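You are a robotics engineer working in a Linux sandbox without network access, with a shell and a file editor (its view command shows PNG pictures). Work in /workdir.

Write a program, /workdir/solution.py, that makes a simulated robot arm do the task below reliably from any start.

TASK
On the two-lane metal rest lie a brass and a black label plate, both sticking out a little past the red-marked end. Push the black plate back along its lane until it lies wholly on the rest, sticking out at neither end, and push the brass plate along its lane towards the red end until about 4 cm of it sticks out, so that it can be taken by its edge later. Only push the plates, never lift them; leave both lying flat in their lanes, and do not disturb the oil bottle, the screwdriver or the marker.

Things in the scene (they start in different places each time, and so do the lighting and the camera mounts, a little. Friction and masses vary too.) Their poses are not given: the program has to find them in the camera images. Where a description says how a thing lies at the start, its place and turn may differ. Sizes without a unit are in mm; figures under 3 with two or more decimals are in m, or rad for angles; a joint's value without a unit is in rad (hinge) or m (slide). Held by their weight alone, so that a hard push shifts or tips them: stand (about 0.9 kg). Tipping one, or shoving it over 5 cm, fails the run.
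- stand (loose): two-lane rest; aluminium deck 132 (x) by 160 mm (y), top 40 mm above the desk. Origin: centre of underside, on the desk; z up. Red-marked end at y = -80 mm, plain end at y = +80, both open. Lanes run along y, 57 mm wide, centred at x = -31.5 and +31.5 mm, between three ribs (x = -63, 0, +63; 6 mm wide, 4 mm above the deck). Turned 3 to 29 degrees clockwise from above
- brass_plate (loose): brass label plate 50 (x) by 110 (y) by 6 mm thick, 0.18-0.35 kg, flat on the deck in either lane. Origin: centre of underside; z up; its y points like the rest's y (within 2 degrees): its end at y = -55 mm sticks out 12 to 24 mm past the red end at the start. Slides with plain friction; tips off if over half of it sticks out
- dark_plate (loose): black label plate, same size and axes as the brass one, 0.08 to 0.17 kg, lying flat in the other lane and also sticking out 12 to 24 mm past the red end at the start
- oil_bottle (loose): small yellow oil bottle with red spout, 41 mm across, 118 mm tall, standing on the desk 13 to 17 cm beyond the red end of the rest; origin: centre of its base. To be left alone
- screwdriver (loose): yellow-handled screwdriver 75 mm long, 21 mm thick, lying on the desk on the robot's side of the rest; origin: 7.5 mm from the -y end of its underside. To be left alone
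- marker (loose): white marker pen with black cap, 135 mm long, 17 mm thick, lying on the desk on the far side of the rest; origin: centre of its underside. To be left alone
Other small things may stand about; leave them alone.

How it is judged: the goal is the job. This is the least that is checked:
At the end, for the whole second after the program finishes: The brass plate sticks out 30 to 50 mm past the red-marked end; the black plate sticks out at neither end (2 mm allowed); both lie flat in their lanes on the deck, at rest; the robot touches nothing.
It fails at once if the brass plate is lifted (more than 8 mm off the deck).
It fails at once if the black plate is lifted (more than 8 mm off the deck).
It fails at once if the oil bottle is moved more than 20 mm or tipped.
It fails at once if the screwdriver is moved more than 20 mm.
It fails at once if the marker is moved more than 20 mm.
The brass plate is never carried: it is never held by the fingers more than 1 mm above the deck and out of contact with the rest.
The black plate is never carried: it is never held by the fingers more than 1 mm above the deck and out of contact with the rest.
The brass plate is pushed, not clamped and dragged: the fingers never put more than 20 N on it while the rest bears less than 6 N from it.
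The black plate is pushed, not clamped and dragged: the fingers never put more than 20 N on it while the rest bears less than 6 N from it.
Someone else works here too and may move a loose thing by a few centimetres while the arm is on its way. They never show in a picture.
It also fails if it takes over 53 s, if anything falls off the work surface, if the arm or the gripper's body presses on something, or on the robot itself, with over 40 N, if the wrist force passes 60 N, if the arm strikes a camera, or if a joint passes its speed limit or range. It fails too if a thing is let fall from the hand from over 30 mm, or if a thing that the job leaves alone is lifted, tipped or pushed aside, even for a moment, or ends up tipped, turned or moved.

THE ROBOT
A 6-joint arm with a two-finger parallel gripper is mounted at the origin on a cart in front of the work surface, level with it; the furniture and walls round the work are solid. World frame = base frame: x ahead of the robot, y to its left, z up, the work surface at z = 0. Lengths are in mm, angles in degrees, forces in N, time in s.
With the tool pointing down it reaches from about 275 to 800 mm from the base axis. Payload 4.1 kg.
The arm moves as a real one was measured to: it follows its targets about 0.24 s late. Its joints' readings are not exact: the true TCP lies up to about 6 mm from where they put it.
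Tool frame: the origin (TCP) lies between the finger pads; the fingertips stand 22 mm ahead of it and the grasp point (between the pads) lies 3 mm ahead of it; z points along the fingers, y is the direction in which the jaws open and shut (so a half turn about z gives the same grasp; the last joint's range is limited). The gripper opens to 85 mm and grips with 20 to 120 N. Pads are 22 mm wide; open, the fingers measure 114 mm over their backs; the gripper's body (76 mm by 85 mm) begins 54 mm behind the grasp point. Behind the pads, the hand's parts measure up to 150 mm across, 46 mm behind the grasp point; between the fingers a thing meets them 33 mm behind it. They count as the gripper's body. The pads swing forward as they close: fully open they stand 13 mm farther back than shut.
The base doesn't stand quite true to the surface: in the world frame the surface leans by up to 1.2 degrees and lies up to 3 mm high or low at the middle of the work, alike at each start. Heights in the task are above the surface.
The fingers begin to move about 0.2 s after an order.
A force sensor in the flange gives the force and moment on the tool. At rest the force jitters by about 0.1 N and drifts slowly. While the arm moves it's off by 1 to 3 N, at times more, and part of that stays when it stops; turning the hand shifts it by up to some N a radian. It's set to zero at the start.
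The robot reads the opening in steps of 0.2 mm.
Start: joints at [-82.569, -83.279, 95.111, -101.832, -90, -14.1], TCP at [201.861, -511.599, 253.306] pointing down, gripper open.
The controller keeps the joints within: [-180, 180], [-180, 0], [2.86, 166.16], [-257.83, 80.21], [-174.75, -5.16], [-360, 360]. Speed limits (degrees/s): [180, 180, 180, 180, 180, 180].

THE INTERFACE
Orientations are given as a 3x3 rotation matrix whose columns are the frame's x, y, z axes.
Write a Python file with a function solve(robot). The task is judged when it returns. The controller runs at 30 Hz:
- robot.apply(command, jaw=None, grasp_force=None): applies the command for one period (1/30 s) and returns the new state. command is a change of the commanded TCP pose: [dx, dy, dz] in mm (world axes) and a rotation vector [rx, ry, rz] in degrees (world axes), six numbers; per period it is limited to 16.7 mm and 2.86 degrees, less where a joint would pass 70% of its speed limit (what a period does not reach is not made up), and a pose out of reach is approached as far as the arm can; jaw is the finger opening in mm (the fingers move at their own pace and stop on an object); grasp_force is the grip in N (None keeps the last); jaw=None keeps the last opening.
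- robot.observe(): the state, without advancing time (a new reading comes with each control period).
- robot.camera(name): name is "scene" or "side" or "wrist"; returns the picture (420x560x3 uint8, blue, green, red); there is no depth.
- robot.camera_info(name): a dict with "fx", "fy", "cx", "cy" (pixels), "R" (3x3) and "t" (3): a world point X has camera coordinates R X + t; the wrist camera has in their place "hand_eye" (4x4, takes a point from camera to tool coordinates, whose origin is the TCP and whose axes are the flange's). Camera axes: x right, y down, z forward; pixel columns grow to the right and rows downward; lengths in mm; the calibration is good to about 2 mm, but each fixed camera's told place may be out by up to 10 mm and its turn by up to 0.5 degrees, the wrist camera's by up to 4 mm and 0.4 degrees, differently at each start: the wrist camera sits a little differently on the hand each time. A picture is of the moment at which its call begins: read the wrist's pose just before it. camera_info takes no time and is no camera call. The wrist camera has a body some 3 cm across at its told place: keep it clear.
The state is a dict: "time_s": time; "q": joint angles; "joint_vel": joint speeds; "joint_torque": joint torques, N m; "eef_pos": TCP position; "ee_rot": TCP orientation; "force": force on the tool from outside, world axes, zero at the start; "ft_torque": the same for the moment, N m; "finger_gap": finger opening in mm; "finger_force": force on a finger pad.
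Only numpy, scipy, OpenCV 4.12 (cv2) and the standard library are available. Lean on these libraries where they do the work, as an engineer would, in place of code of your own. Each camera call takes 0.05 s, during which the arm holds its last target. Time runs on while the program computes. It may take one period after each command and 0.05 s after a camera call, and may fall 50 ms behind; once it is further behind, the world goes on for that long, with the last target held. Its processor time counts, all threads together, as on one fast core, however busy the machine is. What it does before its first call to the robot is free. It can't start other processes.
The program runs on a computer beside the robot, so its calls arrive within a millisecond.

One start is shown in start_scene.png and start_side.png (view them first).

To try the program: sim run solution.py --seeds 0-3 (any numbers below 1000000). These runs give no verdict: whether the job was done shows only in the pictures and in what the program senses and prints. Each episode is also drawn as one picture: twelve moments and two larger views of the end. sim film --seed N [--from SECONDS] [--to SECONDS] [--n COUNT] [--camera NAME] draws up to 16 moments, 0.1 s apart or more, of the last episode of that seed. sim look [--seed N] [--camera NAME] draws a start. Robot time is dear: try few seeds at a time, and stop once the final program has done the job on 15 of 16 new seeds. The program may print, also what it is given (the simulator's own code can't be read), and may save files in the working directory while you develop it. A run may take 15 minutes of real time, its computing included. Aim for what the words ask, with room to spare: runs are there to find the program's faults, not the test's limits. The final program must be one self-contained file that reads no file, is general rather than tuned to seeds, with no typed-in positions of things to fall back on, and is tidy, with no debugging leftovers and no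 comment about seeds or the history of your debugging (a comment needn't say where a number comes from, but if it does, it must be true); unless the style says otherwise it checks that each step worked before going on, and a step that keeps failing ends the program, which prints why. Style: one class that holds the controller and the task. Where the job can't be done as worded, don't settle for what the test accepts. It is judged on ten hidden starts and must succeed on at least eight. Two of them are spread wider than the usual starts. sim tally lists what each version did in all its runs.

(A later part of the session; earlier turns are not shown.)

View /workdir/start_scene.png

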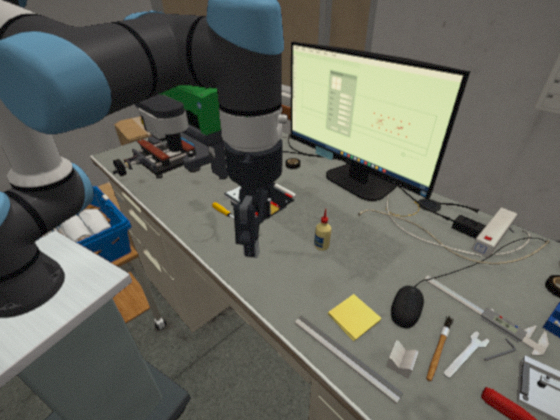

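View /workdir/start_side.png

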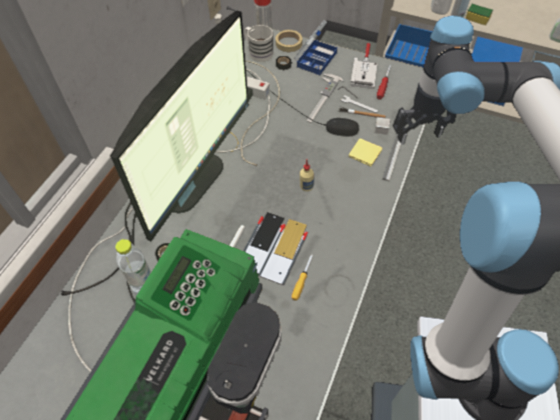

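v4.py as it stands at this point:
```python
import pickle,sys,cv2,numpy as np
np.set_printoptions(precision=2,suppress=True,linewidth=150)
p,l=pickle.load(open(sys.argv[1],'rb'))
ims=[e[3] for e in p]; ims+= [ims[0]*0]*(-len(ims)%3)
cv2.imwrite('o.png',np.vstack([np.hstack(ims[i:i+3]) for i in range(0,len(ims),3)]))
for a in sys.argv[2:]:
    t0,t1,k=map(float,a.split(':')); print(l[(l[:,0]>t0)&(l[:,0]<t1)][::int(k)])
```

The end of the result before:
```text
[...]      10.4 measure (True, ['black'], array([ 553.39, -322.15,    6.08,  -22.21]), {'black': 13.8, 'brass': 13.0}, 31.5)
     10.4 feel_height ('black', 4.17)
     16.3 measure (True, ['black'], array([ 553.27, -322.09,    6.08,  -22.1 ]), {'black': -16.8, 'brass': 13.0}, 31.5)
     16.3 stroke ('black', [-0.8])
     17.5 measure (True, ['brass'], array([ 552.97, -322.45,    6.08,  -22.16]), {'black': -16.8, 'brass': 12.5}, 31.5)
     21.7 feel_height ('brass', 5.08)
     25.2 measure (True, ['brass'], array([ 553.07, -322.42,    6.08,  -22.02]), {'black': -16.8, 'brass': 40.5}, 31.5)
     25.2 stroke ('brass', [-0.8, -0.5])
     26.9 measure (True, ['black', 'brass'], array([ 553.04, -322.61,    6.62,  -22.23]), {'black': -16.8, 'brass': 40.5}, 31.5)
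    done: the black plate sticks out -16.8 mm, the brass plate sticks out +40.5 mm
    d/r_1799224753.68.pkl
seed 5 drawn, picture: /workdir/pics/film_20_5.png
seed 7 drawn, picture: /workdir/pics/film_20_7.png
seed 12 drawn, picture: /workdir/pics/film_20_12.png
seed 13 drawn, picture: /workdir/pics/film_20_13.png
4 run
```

```bash
cd /workdir; python3 v4.py d/r_1799224753.49.pkl; cat solution.py; awk 'length>100' solution.py
```

View /workdir/o.png

View /workdir/pics/film_20_7.png

```text
"""Push the black plate wholly onto the two-lane rest and the brass plate 4 cm out of it.

A fixed camera finds the rest roughly and the wrist camera measures the rest and the plates.
The shut fingers find the height by a light touch and push on a plate's end. The hand leans the
way it pushes, which keeps it over the rest and away from whatever stands beyond either end.
Lengths are in mm. "Rest coordinates" have x across the lanes and y along them (red end at -80).
"""
from types import SimpleNamespace

import cv2
import numpy as np
from scipy.ndimage import gaussian_filter, gaussian_filter1d, minimum_filter1d
from scipy.optimize import least_squares
from scipy.spatial.transform import Rotation

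RATE = 30.0
TIME_LIMIT = 53.0

# The rest and the plates; heights are above the desk.
RED_END = -80.0
MARK_END = -55.0                # where the red of a rib gives way to grey
RIBS_X = (-63.0, 0.0, 63.0)
LANE_X = 31.5
DECK_Z, RIB_Z, PLATE_Z = 40.0, 44.0, 46.0
HALF_PLATE = 55.0
HOLE_Y = 47.0                   # a plate's two holes lie this far from its middle

# Where the middle of each plate is to lie along its lane, and how far off it may be.
GOAL = {"black": RED_END + 16.0 + HALF_PLATE, "brass": RED_END - 40.0 + HALF_PLATE}
TOLERANCE = {"black": 8.0, "brass": 5.0}

# The hand.
TIP_AHEAD = 22.0                # fingertips ahead of the TCP
HALF_PAD = 11.0                 # the pushing face lies this far from the TCP
LEAN = np.radians(10.0)
OVERVIEW_Z = 235.0              # fingertip heights above the desk
HOVER_Z = 90.0
PUSH_Z = DECK_Z + 2.5
RUN_UP = 11.0                   # gap to the plate when the fingers come down
TOUCH_RANGE = 8.0               # how far a height may be from where the camera puts it
TOUCH_SPEED = 4.0
TOUCH_FORCE = 2.0


class PlatePusher:
    """The arm's controller, its eyes and the task."""

    def __init__(self, robot):
        self.robot = robot
        state = robot.observe()
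        self.position = np.array(state["eef_pos"], float)       # commanded pose
        self.rotation = Rotation.from_matrix(state["ee_rot"])
        self.lean = 0.0         # direction along the lanes in which the hand leans: -1, 0 or +1
        self.rest = None        # pose (x, y, desk height, yaw), lane x and middle y of each plate
        self.touches = {}       # (plate, direction) -> place of the touch and desk height it gave
        self.slack = {}         # (plate, direction) -> how far the last stroke fell short

    # ------------------------------------------------------------------ the task

    def run(self):
        self.find_rest()
        for _ in range(2):
            misplaced = self.misplaced()
            for plate in misplaced:
                self.place(plate)
            if misplaced:
                self.overview()
        report = ", ".join(f"the {plate} plate sticks out {RED_END + HALF_PLATE - middle:+.1f} mm"
                           for plate, middle in self.rest.middle.items())
        if self.misplaced():
            raise RuntimeError(f"the plates would not stay in their places: {report}")
        print(f"done: {report}")

    def error(self, plate):
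        return GOAL[plate] - self.rest.middle[plate]

    def misplaced(self):
        return [plate for plate in GOAL if abs(self.error(plate)) > TOLERANCE[plate]]

    def need_time(self, seconds):
        if self.robot.observe()["time_s"] + seconds > TIME_LIMIT:
            raise RuntimeError("no time is left for another push")

    def place(self, plate):
        """Push one plate to its goal, measuring it from close by before and after every stroke."""
        self.close_look(plate, np.copysign(1.0, self.error(plate)))
        for _ in range(4):
            direction = np.copysign(1.0, self.error(plate))
            if direction != self.lean:
                self.close_look(plate, direction)
            desk_z = self.feel_height(plate, direction)
            if desk_z is None:
                self.close_look(plate, direction)
                continue
            self.stroke(plate, direction, desk_z)
            # Pushing on is quick and pushing back is not, so less shortfall is accepted.
            if -0.8 <= direction * self.error(plate) / TOLERANCE[plate] <= 0.5:
                return
        if plate in self.misplaced():
            raise RuntimeError(f"four tries did not bring the {plate} plate to its place")

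    def stroke(self, plate, direction, desk_z):
        """Come down behind the plate, push it to its goal, rise and see how far it went."""
        self.need_time(6.0)
        key = (plate, direction)
        lane, before = self.rest.lane[plate], self.rest.middle[plate]
        reach = direction * (HALF_PLATE + HALF_PAD)
        aim = GOAL[plate] + direction * self.slack.get(key, 0.0)
        start = self.above(lane, before - reach - direction * RUN_UP, PUSH_Z, desk_z)
        end = self.above(lane, aim - reach, PUSH_Z, desk_z)
        over_start = start + [0.0, 0.0, PLATE_Z + 6.0 - PUSH_Z]

        clear = True
        if np.linalg.norm((self.position - start)[:2]) > 3.0:
            clear = self.move(over_start, speed=120.0, max_force=6.0)
        clear = (clear and self.move(start, speed=15.0, max_force=4.0)
                 and self.move(end, speed=45.0, max_force=6.0))
        self.hold(0.4)
        if clear:
            back = (start - end) / np.linalg.norm(start - end)
            self.move(end + 4.0 * back, speed=30.0, max_force=np.inf)
            self.rest.middle[plate] = GOAL[plate]
        self.close_look(plate, direction)

        if clear and direction * (self.rest.middle[plate] - before) > 1.5:
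            self.slack[key] = np.clip(direction * (aim - self.rest.middle[plate]), -7.0, 7.0)
        else:
            print(f"the push on the {plate} plate {'missed' if clear else 'met resistance'}")
            del self.touches[key]

    def feel_height(self, plate, direction):
        """The desk's height as the arm reckons it near the stroke, or None if the touch failed.

        The fingers touch the deck where the stroke starts or, if it starts beyond the deck,
        the top of the plate where the deck bears it.
        """
        y = self.rest.middle[plate] - direction * (HALF_PLATE + HALF_PAD + RUN_UP)
        surface = DECK_Z
        if abs(y) > 65.0:
            y, surface = np.sign(y) * 40.0, PLATE_Z
        spot = self.above(self.rest.lane[plate], y, surface)
        known = self.touches.get((plate, direction))
        if known and np.linalg.norm((known.spot - spot)[:2]) < 35.0:
            return known.desk_z

        self.need_time(10.0)
        contact_z = None
        if self.move(spot + [0.0, 0.0, TOUCH_RANGE], speed=70.0, max_force=5.0):
            contact_z = self.touch_down(2 * TOUCH_RANGE)
        if contact_z is None:
            print(f"no clean touch at the {plate} plate")
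            return None
        self.move(np.r_[self.position[:2], contact_z + 4.0], speed=30.0, max_force=np.inf)
        desk_z = contact_z - self.tip_to_tcp()[2] - surface
        self.touches[plate, direction] = SimpleNamespace(spot=spot, desk_z=desk_z)
        if surface == PLATE_Z:
            self.close_look(plate, direction)   # the hand will hide the plate during this stroke
        return desk_z

    # ------------------------------------------------------------------ looking

    def find_rest(self):
        """Find the rest with the side camera, or else by searching where that camera is aimed."""
        view = self.snap("side")
        aim = self.on_plane(view.projection, view.principal, RIB_Z)
        self.rest = self.match_rest(view, aim)
        if self.rest is None:
            self.rest = SimpleNamespace(pose=np.r_[aim, 0.0, 0.0])
            self.travel(self.above(0.0, 100.0, OVERVIEW_Z + 80.0))
            self.rest = self.match_rest(self.snap("wrist"), self.position[:2])
        if self.rest is None:
            raise RuntimeError("neither the side camera nor the wrist camera shows the rest")
        self.overview()

    def overview(self):
        """Measure the rest and both plates afresh, from high above them."""
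        self.rise(HOVER_Z)
        self.lean = 0.0
        for attempt in range(3):
            self.travel(self.above(0.0, 0.0, OVERVIEW_Z + 40.0 * attempt))
            view = self.snap("wrist")
            guess = self.match_rest(view, self.position[:2])
            if guess is None:
                continue
            self.rest = guess
            if self.measure(view, list(GOAL), fit_height=True):
                return
        raise RuntimeError("the wrist camera could not make out the rest and both plates")

    def close_look(self, plate, direction):
        """Hover over the end of the plate that is pushed, and measure plate and rest from there."""
        self.rise(HOVER_Z)
        for _ in range(3):
            self.lean = direction
            plain_end = self.rest.middle[plate] + HALF_PLATE
            # Between these limits the ends of the red marks stay in view.
            y = np.clip(plain_end, -30.0, 15.0) if direction < 0 else -30.0
            self.travel(self.above(self.rest.lane[plate], y, HOVER_Z))
            if self.measure(self.snap("wrist"), [plate], fit_height=False):
                return
            print("the rest is not where it was; looking again from above")
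            self.overview()
        raise RuntimeError(f"could not make out the {plate} plate from close by")

    def snap(self, name):
        """A picture with its projection matrix and the number of rows the hand leaves free."""
        state, info = self.robot.observe(), self.robot.camera_info(name)
        image = self.robot.camera(name)
        lens = np.array([[info["fx"], 0, info["cx"]], [0, info["fy"], info["cy"]], [0, 0, 1]])
        rows = image.shape[0]
        if name == "wrist":
            from_tool = lens @ np.linalg.inv(info["hand_eye"])[:3]
            tool = np.vstack([np.c_[state["ee_rot"], state["eef_pos"]], [0, 0, 0, 1]])
            projection = from_tool @ np.linalg.inv(tool)
            tip = from_tool @ [HALF_PAD, 0.0, TIP_AHEAD, 1.0]
            rows = int(tip[1] / tip[2]) - 8
        else:
            projection = lens @ np.c_[info["R"], info["t"]]
        return SimpleNamespace(image=image[:rows], projection=projection, principal=lens[:2, 2])

    def match_rest(self, view, centre):
        """Rough pose of the rest near a place: match three red marks, a brass and a black lane."""
        step, half = 2.0, 34
        grid = np.arange(-330.0, 330.0, step)
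        flat, seen = self.flatten(view, np.r_[centre, 0.0, 0.0], grid, grid, RIB_Z)
        redness, yellowness = self.tints(flat)
        lightness = flat.max(axis=2) / np.percentile(view.image.max(axis=2), 60)
        colours = np.dstack([(redness - 0.1) / 0.15, (yellowness - 0.1) / 0.08,
                             (0.8 - lightness) / 0.25])
        colours = (np.clip(colours, 0.0, 1.0) * seen[..., None]).astype(np.float32)
        if not colours[..., 0].any():
            return None
        left, top, width, height = cv2.boundingRect((colours[..., 0] > 0).astype(np.uint8))
        padded = np.pad(colours, ((2 * half,) * 2, (2 * half,) * 2, (0, 0)))
        window = padded[top:top + height + 4 * half, left:left + width + 4 * half]
        u, v = np.meshgrid(*[np.arange(-half, half + 1) * step] * 2)
        best_score, best = 0.55, None
        for yaw in np.radians(np.arange(-45.0, 15.1, 2.0)):
            x = np.cos(yaw) * u + np.sin(yaw) * v
            y = np.cos(yaw) * v - np.sin(yaw) * u + MARK_END
            marks = (np.abs(x[..., None] - RIBS_X).min(-1) < 3) & (y > RED_END) & (y < MARK_END)
            for lane in (-LANE_X, LANE_X):
                brass, black = ((abs(x - at) < 22) & (abs(y + 42) < 14) for at in (lane, -lane))
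                template = np.dstack([weight * part / part.sum() for weight, part
                                      in ((0.5, marks), (0.25, brass), (0.25, black))])
                scores = cv2.matchTemplate(window, template.astype(np.float32), cv2.TM_CCORR)
                _, score, _, at = cv2.minMaxLoc(scores)
                if score > best_score:
                    best_score, best = score, (yaw, lane, np.add(at, (left - half, top - half)))
        if best is None:
            return None
        yaw, lane, cell = best
        marks_pose = np.r_[centre + grid[0] + step * cell, 0.0, yaw]
        origin = self.to_world(marks_pose, [0.0, -MARK_END, 0.0])
        return SimpleNamespace(pose=np.r_[origin, yaw], lane={"brass": lane, "black": -lane},
                               middle={})

    def measure(self, view, plates, fit_height):
        """Update the rest's pose and the given plates from a wrist picture; True if that worked."""
        pose = self.rest.pose
        for _ in range(2):
            pose = self.fit_marks(view, pose, fit_height)
            if pose is None:
                return False
        middles = {plate: self.find_plate(view, pose, plate) for plate in plates}
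        if None in middles.values():
            return False
        self.rest.pose = pose
        self.rest.middle.update(middles)
        return True

    def fit_marks(self, view, pose, fit_height):
        """Fit the rest's pose to the points where the ribs' red marks end."""
        step = 0.25
        ys = np.arange(MARK_END - 16.0, MARK_END + 10.0, step)
        model, pixels = [], []
        for rib in RIBS_X:
            xs = np.arange(rib - 12.0, rib + 12.0, step)
            flat, seen = self.flatten(view, pose, xs, ys, RIB_Z)
            redness = self.tints(flat)[0] * seen
            red = redness > max(0.12, 0.5 * redness.max())
            rows = np.flatnonzero(red.sum(axis=1) * step > 2.5)
            if len(rows) * step < 5.0 or rows[-1] == len(ys) - 1:
                continue
            stub = red[max(rows[-1] - int(5.0 / step), 0):rows[-1] - int(1.0 / step)]
            if not 4.0 < stub.sum(axis=1).mean() * step < 10.0:
                continue
            point = [xs[np.nonzero(stub)[1]].mean(), ys[rows[-1]] + step / 2, RIB_Z]
            pixel = self.project(view.projection, self.to_world(pose, point))
            if np.all(pixel > 10) and np.all(pixel < np.array(view.image.shape[1::-1]) - (10, 3)):
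                model.append([rib, MARK_END, RIB_Z])
                pixels.append(pixel)
        if len(model) < (3 if fit_height else 2):
            return None

        def misfit(trial):
            error = self.project(view.projection, self.to_world(trial, model)) - pixels
            return np.r_[error.ravel(), (trial[2] - pose[2]) * (0.01 if fit_height else 100.0)]

        fit = least_squares(misfit, pose, x_scale=[1.0, 1.0, 1.0, 0.01])
        return fit.x if np.abs(fit.fun).max() < 4.0 and abs(fit.x[2]) < 20.0 else None

    def find_plate(self, view, pose, plate):
        """The y of a plate's middle, from whichever of its two ends and two holes are in view.

        It goes by contrast, not brightness, since glare can make the black plate look grey.
        """
        step = 0.25
        xs = np.arange(-18.0, 18.1, step)
        ys = np.arange(-160.0, 120.0, step)
        flat, seen = self.flatten(view, pose, self.rest.lane[plate] + xs, ys, PLATE_Z)
        seen = minimum_filter1d(seen.all(axis=1), int(5.0 / step))
        darkness = -np.log(flat.max(axis=2) + 20.0)
        if plate == "black":
            likeness, hole_likeness = darkness, -darkness
        else:
            likeness, hole_likeness = 4.0 * self.tints(flat)[1], darkness
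        edges = 3.0 / step * gaussian_filter1d(np.median(likeness, axis=1), 1.2 / step, order=1)
        hole_likeness = hole_likeness - np.median(hole_likeness, axis=1, keepdims=True)
        holes = gaussian_filter(hole_likeness, 1.5 / step)[:, np.abs(xs) < 6.0].max(axis=1)

        middles = np.arange(-85.0, 55.0, step)
        score = sum(np.interp(middles + side * HOLE_Y, ys, holes * seen)
                    - side * np.interp(middles + side * HALF_PLATE, ys, edges * seen)
                    for side in (-1, 1))
        best = middles[score.argmax()]
        rival = score[np.abs(middles - best) > 6.0].max()
        return best if score.max() > max(0.5, 1.15 * rival) else None

    def flatten(self, view, pose, xs, ys, z):
        """The picture resampled on a level grid in a frame, and where that grid is in view."""
        corner, along_x, along_y = self.to_world(
            pose, [[xs[0], ys[0], z], [xs[1], ys[0], z], [xs[0], ys[1], z]])
        plane = np.vstack([np.c_[along_x - corner, along_y - corner, corner], [0, 0, 1]])
        warp = dict(M=view.projection @ plane, dsize=(len(xs), len(ys)),
                    flags=cv2.WARP_INVERSE_MAP | cv2.INTER_LINEAR)
        seen = cv2.warpPerspective(np.full(view.image.shape[:2], 255, np.uint8), **warp) == 255
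        flat = cv2.warpPerspective(view.image, borderMode=cv2.BORDER_REPLICATE, **warp)
        return flat.astype(np.float32), seen

    @staticmethod
    def tints(image):
        """How red and how yellow each pixel is, whatever its brightness; 0 for grey."""
        blue, green, red = cv2.split(image)
        yellowness = (np.minimum(red, green) - blue) / (green + blue + 20.0)
        redness = (red - np.maximum(green, blue)) / (red + green + 20.0)
        return redness - np.maximum(yellowness, 0.0), yellowness

    @staticmethod
    def to_world(pose, points):
        return Rotation.from_euler("z", pose[3]).apply(points) + pose[:3]

    @staticmethod
    def project(projection, points):
        rays = points @ projection[:, :3].T + projection[:, 3]
        return rays[..., :2] / rays[..., 2:]

    @staticmethod
    def on_plane(projection, pixel, z):
        plane = np.c_[projection[:, :2], projection[:, 2] * z + projection[:, 3]]
        point = np.linalg.solve(plane, np.r_[pixel, 1.0])
        return point[:2] / point[2]

    # ------------------------------------------------------------------ moving

    def tip_to_tcp(self):
        """From the middle of the fingertips, at their lowest edge's height, to the TCP."""
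        sin, cos = np.sin(self.lean * LEAN), np.cos(self.lean * LEAN)
        return np.array([0.0, TIP_AHEAD * sin, TIP_AHEAD * cos + HALF_PAD * abs(sin)])

    def above(self, x, y, tip_z, desk_z=None):
        """The TCP position that puts the fingertips at a point in rest coordinates."""
        point = self.to_world(self.rest.pose, self.tip_to_tcp() + [x, y, tip_z])
        if desk_z is not None:
            point[2] += desk_z - self.rest.pose[2]
        return point

    def hand_rotation(self):
        """Fingers down and pads along the lanes, with the wrist camera on the red side."""
        return Rotation.from_euler("xyz", [np.pi, -self.lean * LEAN, self.rest.pose[3] - np.pi / 2])

    def step(self, position, rotation):
        turn = (rotation * self.rotation.inv()).as_rotvec(degrees=True)
        state = self.robot.apply(np.r_[position - self.position, turn], jaw=0.0, grasp_force=20.0)
        self.position, self.rotation = np.array(position, float), rotation
        return state

    def hold(self, seconds):
        """Keep the target for a while; returns the last state."""
        return [self.step(self.position, self.rotation) for _ in range(round(seconds * RATE))][-1]

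    def move(self, target, speed, max_force, rotation=None):
        """A smooth straight move; False if a change of force over max_force cut it short."""
        origin, origin_rotation = self.position, self.rotation
        turn = np.zeros(3) if rotation is None else (rotation * self.rotation.inv()).as_rotvec()
        distance = np.linalg.norm(target - origin)
        seconds = max(np.pi / 2 * distance / speed, np.sqrt(distance / 200.0),
                      1.6 * np.linalg.norm(turn), 0.1)
        force = np.array(self.robot.observe()["force"])
        for share in (1 - np.cos(np.linspace(0, np.pi, int(seconds * RATE) + 2)[1:])) / 2:
            state = self.step(origin + share * (target - origin),
                              Rotation.from_rotvec(share * turn) * origin_rotation)
            if np.linalg.norm(state["force"] - force) > max_force:
                self.step(state["eef_pos"] - 2.0 * (target - origin) / max(distance, 1.0),
                          self.rotation)
                return False
        return True

    def travel(self, target):
        """Move through free space, line the hand up with the lanes and come to rest."""
        if not self.move(target, speed=320.0, max_force=20.0, rotation=self.hand_rotation()):
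            raise RuntimeError("the hand ran into something")
        for _ in range(int(1.5 * RATE)):
            if np.linalg.norm(self.step(target, self.rotation)["eef_pos"] - target) < 0.4:
                return
        raise RuntimeError("the arm did not reach its target")

    def rise(self, tip_z):
        """Go straight up to a fingertip height, unless the hand is about that high already."""
        z = self.above(0.0, 0.0, tip_z)[2]
        if self.position[2] < z - 10.0:
            self.move(np.r_[self.position[:2], z], speed=200.0, max_force=np.inf)

    def touch_down(self, depth):
        """Creep down until the fingertips touch; returns the TCP's height there, or None."""
        self.hold(0.3)
        forces = [self.hold(1 / RATE)["force"][2] for _ in range(3)]
        for _ in range(int(depth / TOUCH_SPEED * RATE)):
            state = self.step(self.position - [0.0, 0.0, TOUCH_SPEED / RATE], self.rotation)
            if state["force"][2] - np.median(forces[-15:]) > TOUCH_FORCE:
                self.step(state["eef_pos"] + np.array([0.0, 0.0, 2.0]), self.rotation)
                return state["eef_pos"][2]
            forces.append(state["force"][2])
        return None


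def solve(robot):
    pusher = PlatePusher(robot)
    try:
        pusher.run()
    except RuntimeError as failure:
        print(f"giving up: {failure}")
        if pusher.rest is not None:
            pusher.rise(HOVER_Z)
            pusher.hold(0.3)
```

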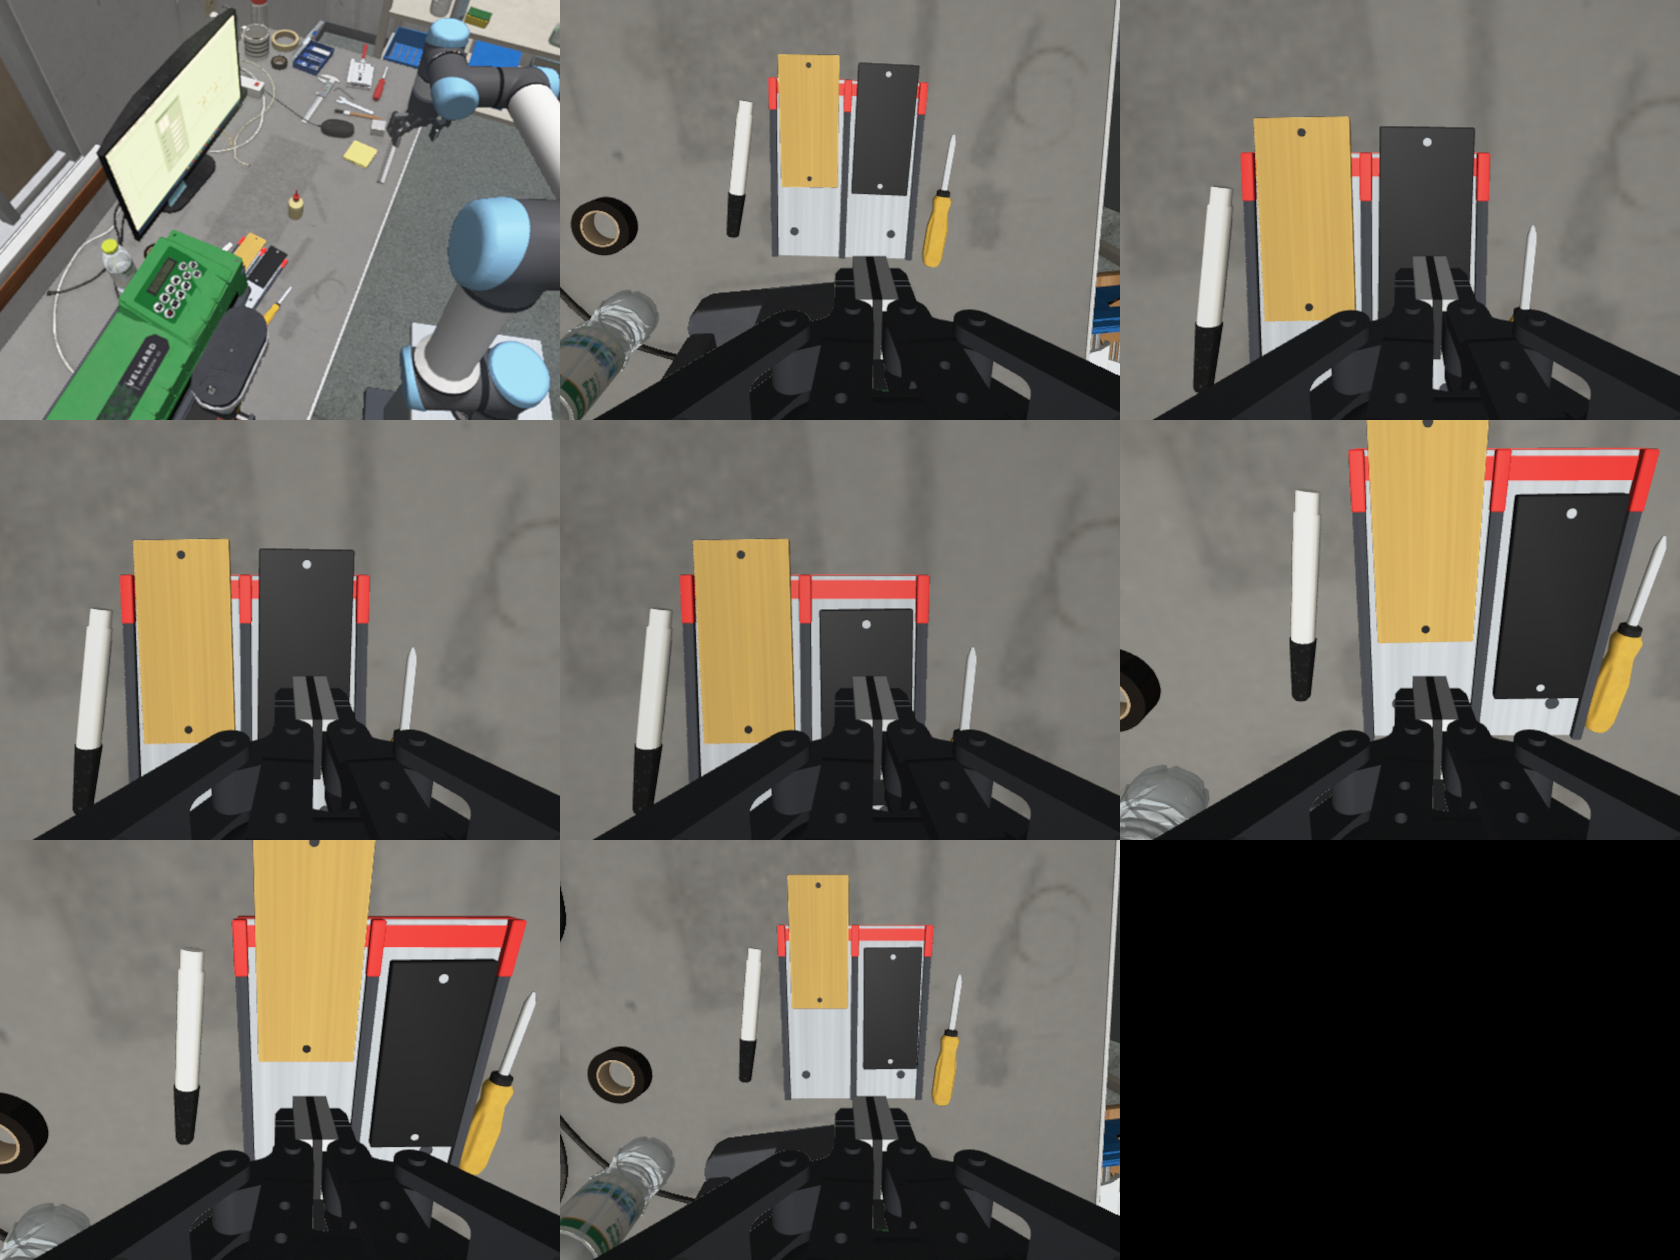

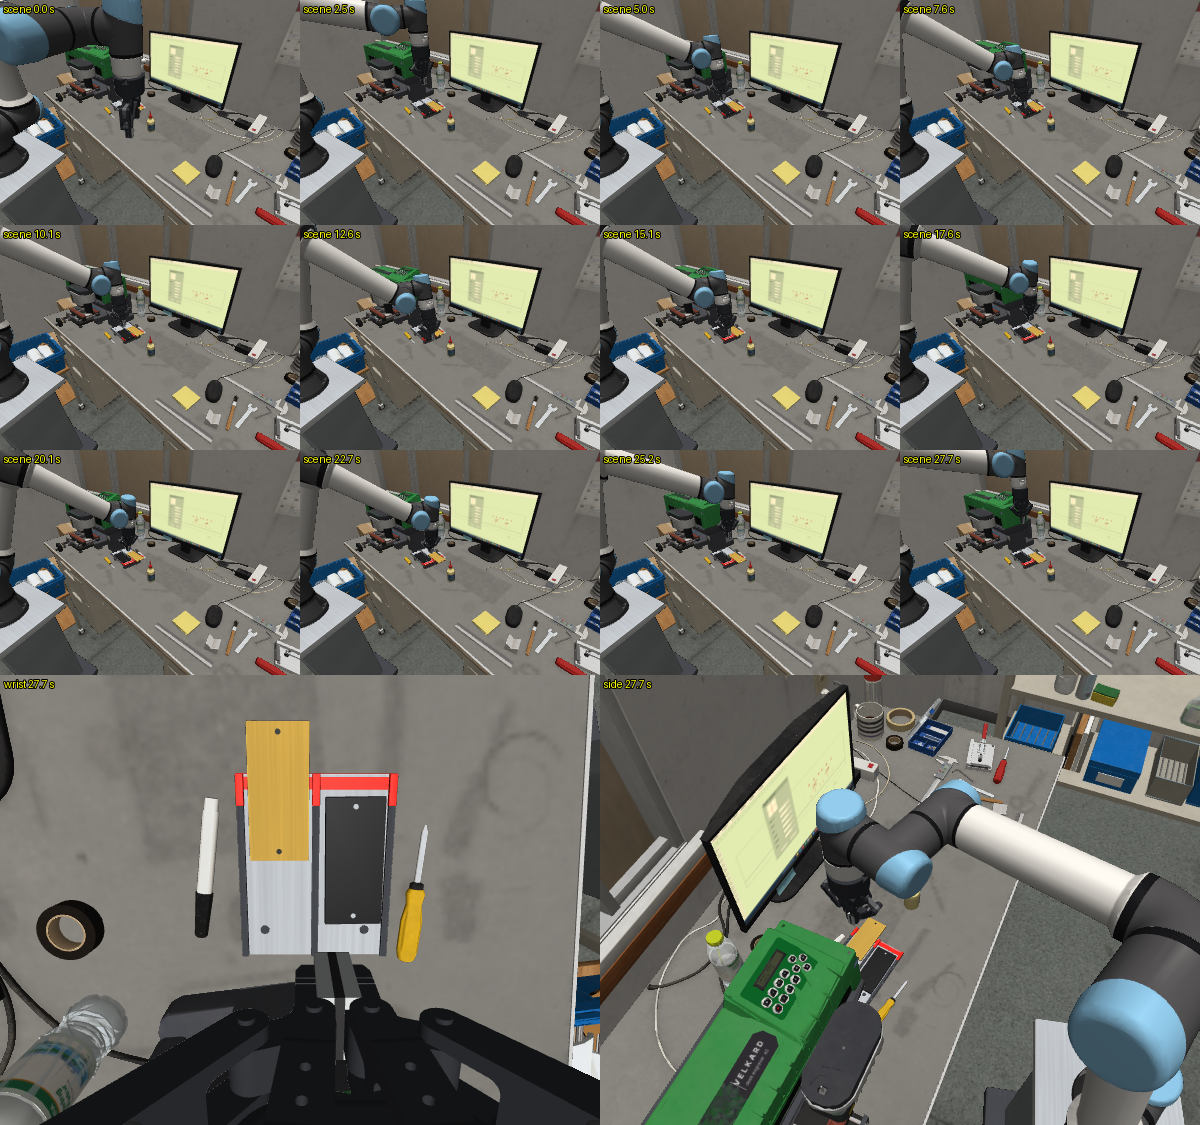

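```bash
cd /workdir; cat > ed.py <<'E'
s=open('solution.py').read()
def R(a,b):
    global s
    assert s.count(a)==1,a
    s=s.replace(a,b)
R('"""A picture with its projection matrix and the number of rows the hand leaves free."""','"""A picture and its projection matrix; a wrist picture is cut off above the fingers."""')
R('''        report = ", ".join(f"the {plate} plate sticks out {RED_END + HALF_PLATE - middle:+.1f} mm"
                           for plate, middle in self.rest.middle.items())
''','''        report = "overhang at the red end: " + ", ".join(
            f"{plate} {RED_END + HALF_PLATE - middle:+.1f} mm"
            for plate, middle in self.rest.middle.items())
''')
R('places: {report}','places; {report}'); R('f"done: {report}"','f"done; {report}"')
R("the rest is not where it was; looking","the rest or the plate is not where it was; looking")
R('"""Fingers down and pads along the lanes, with the wrist camera on the red side."""','"""Fingers down but for the lean, pads along the lanes, wrist camera on the red side."""')
open('solution.py','w').write(s)
E
python3 ed.py; sim run solution.py --seeds 100-107
```

```text
seed 100: ran (27.72 s, 1.48 s of it while the program computed)
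  peaks (forces smoothed over 0.04 s; joint_speed as a share of its limit): {'wrist_N': 4.3, 'joint_speed': 0.41}
  printed:
    done; overhang at the red end: black -19.2 mm, brass +37.5 mm
seed 101: ran (27.05 s, 1.02 s of it while the program computed)
  peaks (forces smoothed over 0.04 s; joint_speed as a share of its limit): {'wrist_N': 4.5, 'joint_speed': 0.33}
  printed:
    done; overhang at the red end: black -18.8 mm, brass +38.5 mm
seed 102: ran (24.97 s, 1.03 s of it while the program computed)
  peaks (forces smoothed over 0.04 s; joint_speed as a share of its limit): {'wrist_N': 4.71, 'joint_speed': 0.37}
  printed:
    done; overhang at the red end: black -14.8 mm, brass +41.0 mm
seed 103: ran (26.79 s, 1.49 s of it while the program computed)
  peaks (forces smoothed over 0.04 s; joint_speed as a share of its limit): {'wrist_N': 5.0, 'joint_speed': 0.33}
  printed:
    done; overhang at the red end: black -18.5 mm, brass +38.5 mm
seed 104: ran (27.72 s, 1.16 s of it while the program computed)
  peaks (forces smoothed over 0.04 s; joint_speed as a share of its limit): {'wrist_N': 4.1, 'joint_speed': 0.35}
  printed:
    done; overhang at the red end: black -18.8 mm, brass +38.5 mm
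seed 105: ran (27.2 s, 0.87 s of it while the program computed)
  peaks (forces smoothed over 0.04 s; joint_speed as a share of its limit): {'wrist_N': 5.1, 'joint_speed': 0.33}
  printed:
    done; overhang at the red end: black -15.8 mm, brass +41.2 mm
seed 106: ran (27.82 s, 1.28 s of it while the program computed)
  peaks (forces smoothed over 0.04 s; joint_speed as a share of its limit): {'wrist_N': 5.93, 'joint_speed': 0.35}
  printed:
    done; overhang at the red end: black -16.8 mm, brass +40.8 mm
seed 107: ran (26.86 s, 1.26 s of it while the program computed)
  peaks (forces smoothed over 0.04 s; joint_speed as a share of its limit): {'wrist_N': 4.54, 'joint_speed': 0.32}
  printed:
    done; overhang at the red end: black -16.2 mm, brass +40.0 mm
seed 100 drawn, picture: /workdir/pics/film_28_100.png
seed 101 drawn, picture: /workdir/pics/film_28_101.png
seed 102 drawn, picture: /workdir/pics/film_28_102.png
seed 103 drawn, picture: /workdir/pics/film_28_103.png
seed 104 drawn, picture: /workdir/pics/film_28_104.png
seed 105 drawn, picture: /workdir/pics/film_28_105.png
seed 106 drawn, picture: /workdir/pics/film_28_106.png
seed 107 drawn, picture: /workdir/pics/film_28_107.png
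8 run
```

```bash
cd /workdir; sim run solution.py --seeds 108-115 | grep -v drawn; python3 - <<'E'
import cv2,glob,numpy as np
T=[];S=[]
for s in range(100,116):
    im=cv2.imread(glob.glob(f'pics/film_*_{s}.png')[0])
    t=im[690:990,130:500].copy(); cv2.putText(t,str(s),(5,20),0,.6,(0,255,255),2); T.append(t)
    a=cv2.resize(im[70:160,80:200],None,fx=2,fy=2);b=cv2.resize(im[520:610,980:1100],None,fx=2,fy=2);S.append(np.hstack([a,b]))
cv2.imwrite('o.png',np.vstack([np.hstack(T[i:i+4]) for i in range(0,16,4)]))
cv2.imwrite('w.png',np.vstack([np.hstack(S[i:i+4]) for i in range(0,16,4)]))
E
sim tally
```

View /workdir/o.png

View /workdir/w.png

```text
seed 108: ran (30.6 s, 1.25 s of it while the program computed)
  peaks (forces smoothed over 0.04 s; joint_speed as a share of its limit): {'wrist_N': 4.4, 'joint_speed': 0.35}
  printed:
    done; overhang at the red end: black -19.0 mm, brass +40.5 mm
seed 109: ran (27.19 s, 1.36 s of it while the program computed)
  peaks (forces smoothed over 0.04 s; joint_speed as a share of its limit): {'wrist_N': 6.78, 'joint_speed': 0.37}
  printed:
    done; overhang at the red end: black -15.5 mm, brass +41.5 mm
seed 110: ran (28.0 s, 1.33 s of it while the program computed)
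  peaks (forces smoothed over 0.04 s; joint_speed as a share of its limit): {'wrist_N': 4.67, 'joint_speed': 0.37}
  printed:
    done; overhang at the red end: black -19.0 mm, brass +38.5 mm
seed 111: ran (26.89 s, 1.32 s of it while the program computed)
  peaks (forces smoothed over 0.04 s; joint_speed as a share of its limit): {'wrist_N': 4.96, 'joint_speed': 0.36}
  printed:
    done; overhang at the red end: black -17.8 mm, brass +39.2 mm
seed 112: ran (27.47 s, 1.37 s of it while the program computed)
  peaks (forces smoothed over 0.04 s; joint_speed as a share of its limit): {'wrist_N': 5.19, 'joint_speed': 0.41}
  printed:
    done; overhang at the red end: black -16.0 mm, brass +40.8 mm
seed 113: ran (26.52 s, 1.32 s of it while the program computed)
  peaks (forces smoothed over 0.04 s; joint_speed as a share of its limit): {'wrist_N': 6.05, 'joint_speed': 0.4}
  printed:
    done; overhang at the red end: black -13.2 mm, brass +43.8 mm
seed 114: ran (30.37 s, 1.25 s of it while the program computed)
  peaks (forces smoothed over 0.04 s; joint_speed as a share of its limit): {'wrist_N': 5.51, 'joint_speed': 0.34}
  printed:
    done; overhang at the red end: black -17.2 mm, brass +41.5 mm
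seed 115: ran (25.02 s, 1.18 s of it while the program computed)
  peaks (forces smoothed over 0.04 s; joint_speed as a share of its limit): {'wrist_N': 4.2, 'joint_speed': 0.31}
  printed:
    done; overhang at the red end: black -14.0 mm, brass +41.5 mm
8 run
version 1, probe.py: 1 runs, on seeds 0; peak wrist force 0 N, highest fall 0 mm, largest shift of a thing to be left alone 0 mm
version 2, probe.py: 5 runs, on seeds 0-4; peak wrist force 1 N, highest fall 0 mm, largest shift of a thing to be left alone 0 mm
version 3, dev.py: 2 runs, on seeds 0-1; peak wrist force 6 N, highest fall 0 mm, largest shift of a thing to be left alone 0 mm
version 4, dev.py: 6 runs, on seeds 5-10; peak wrist force 11 N, highest fall 0 mm, largest shift of a thing to be left alone 0 mm
version 5, dev.py: 2 runs, on seeds 5,11; peak wrist force 12 N, highest fall 0 mm, largest shift of a thing to be left alone 0 mm
version 6, dev.py: 4 runs, on seeds 5,7,12-13; peak wrist force 6 N, highest fall 0 mm, largest shift of a thing to be left alone 0 mm
version 7, solution.py as it stands: 16 runs, on seeds 100-115; peak wrist force 7 N, highest fall 0 mm, largest shift of a thing to be left alone 0 mm
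```

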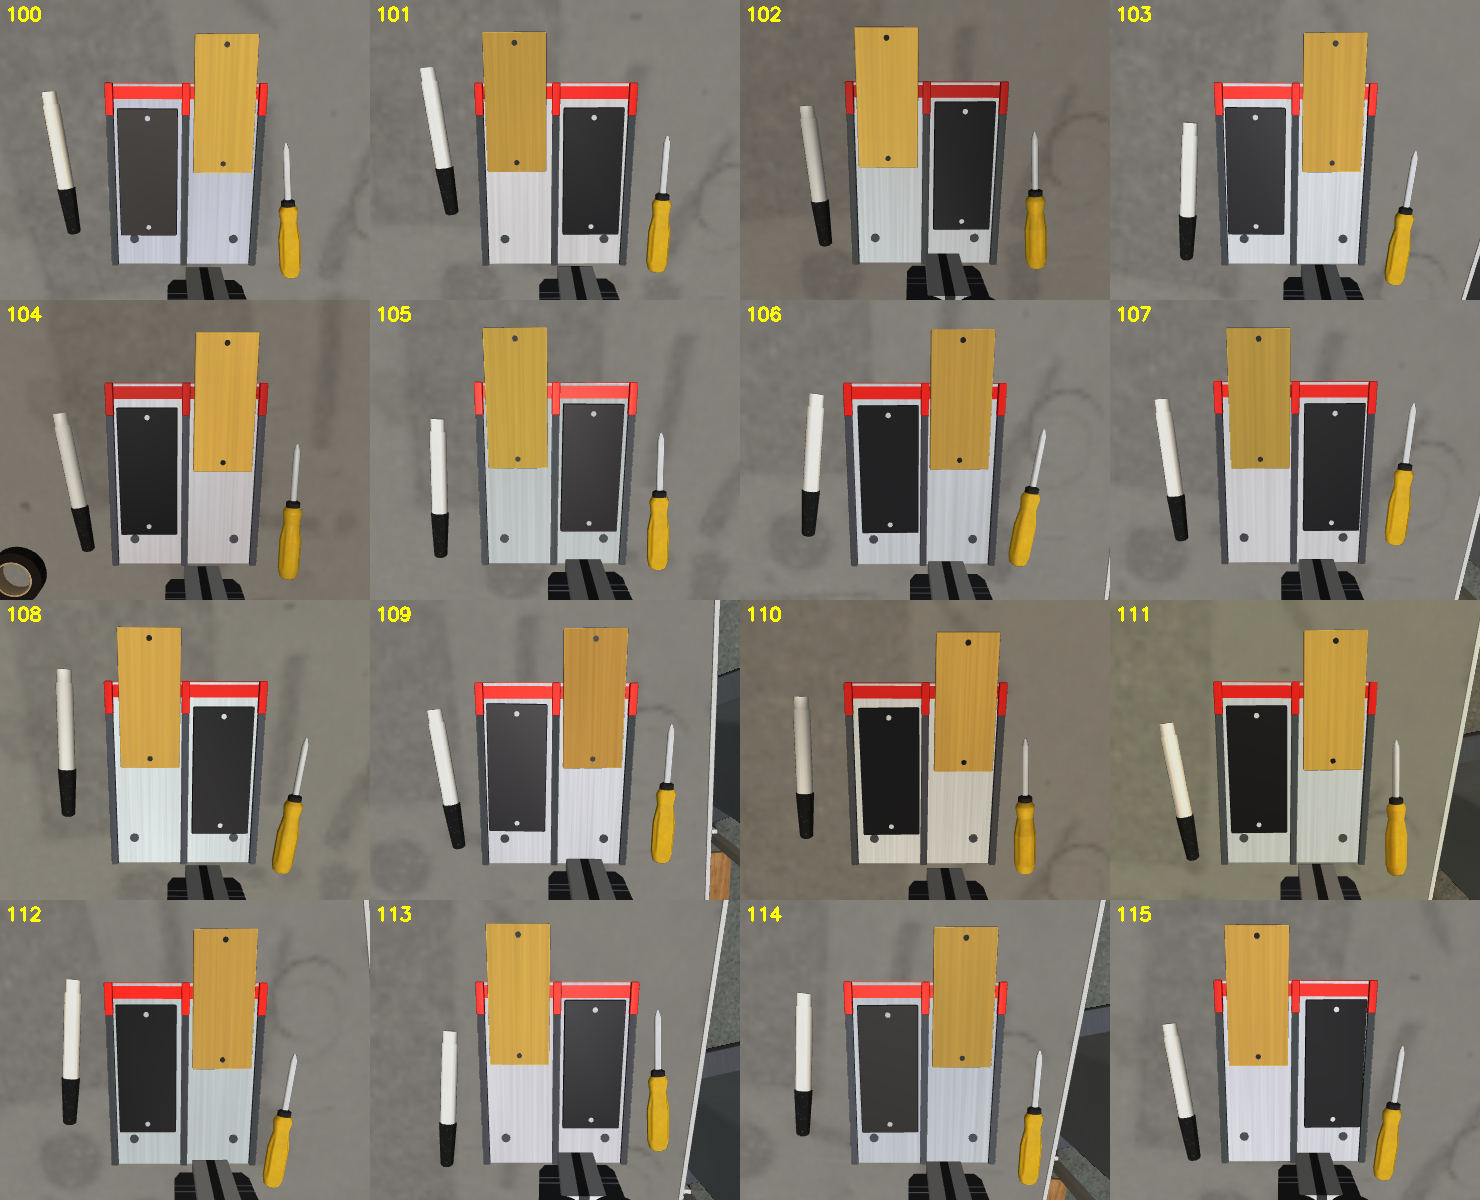

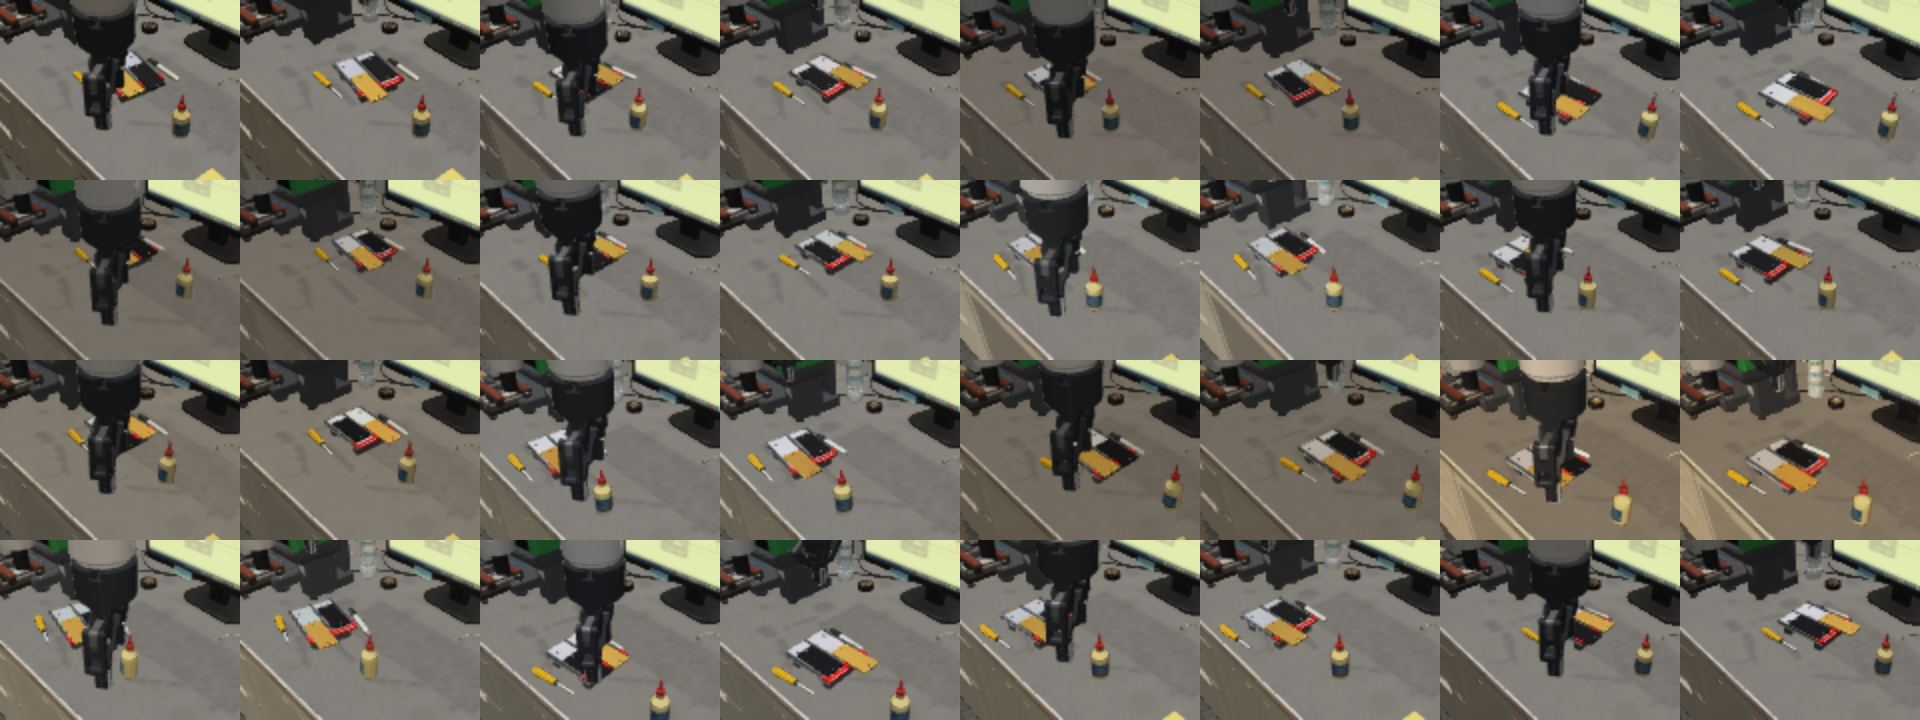

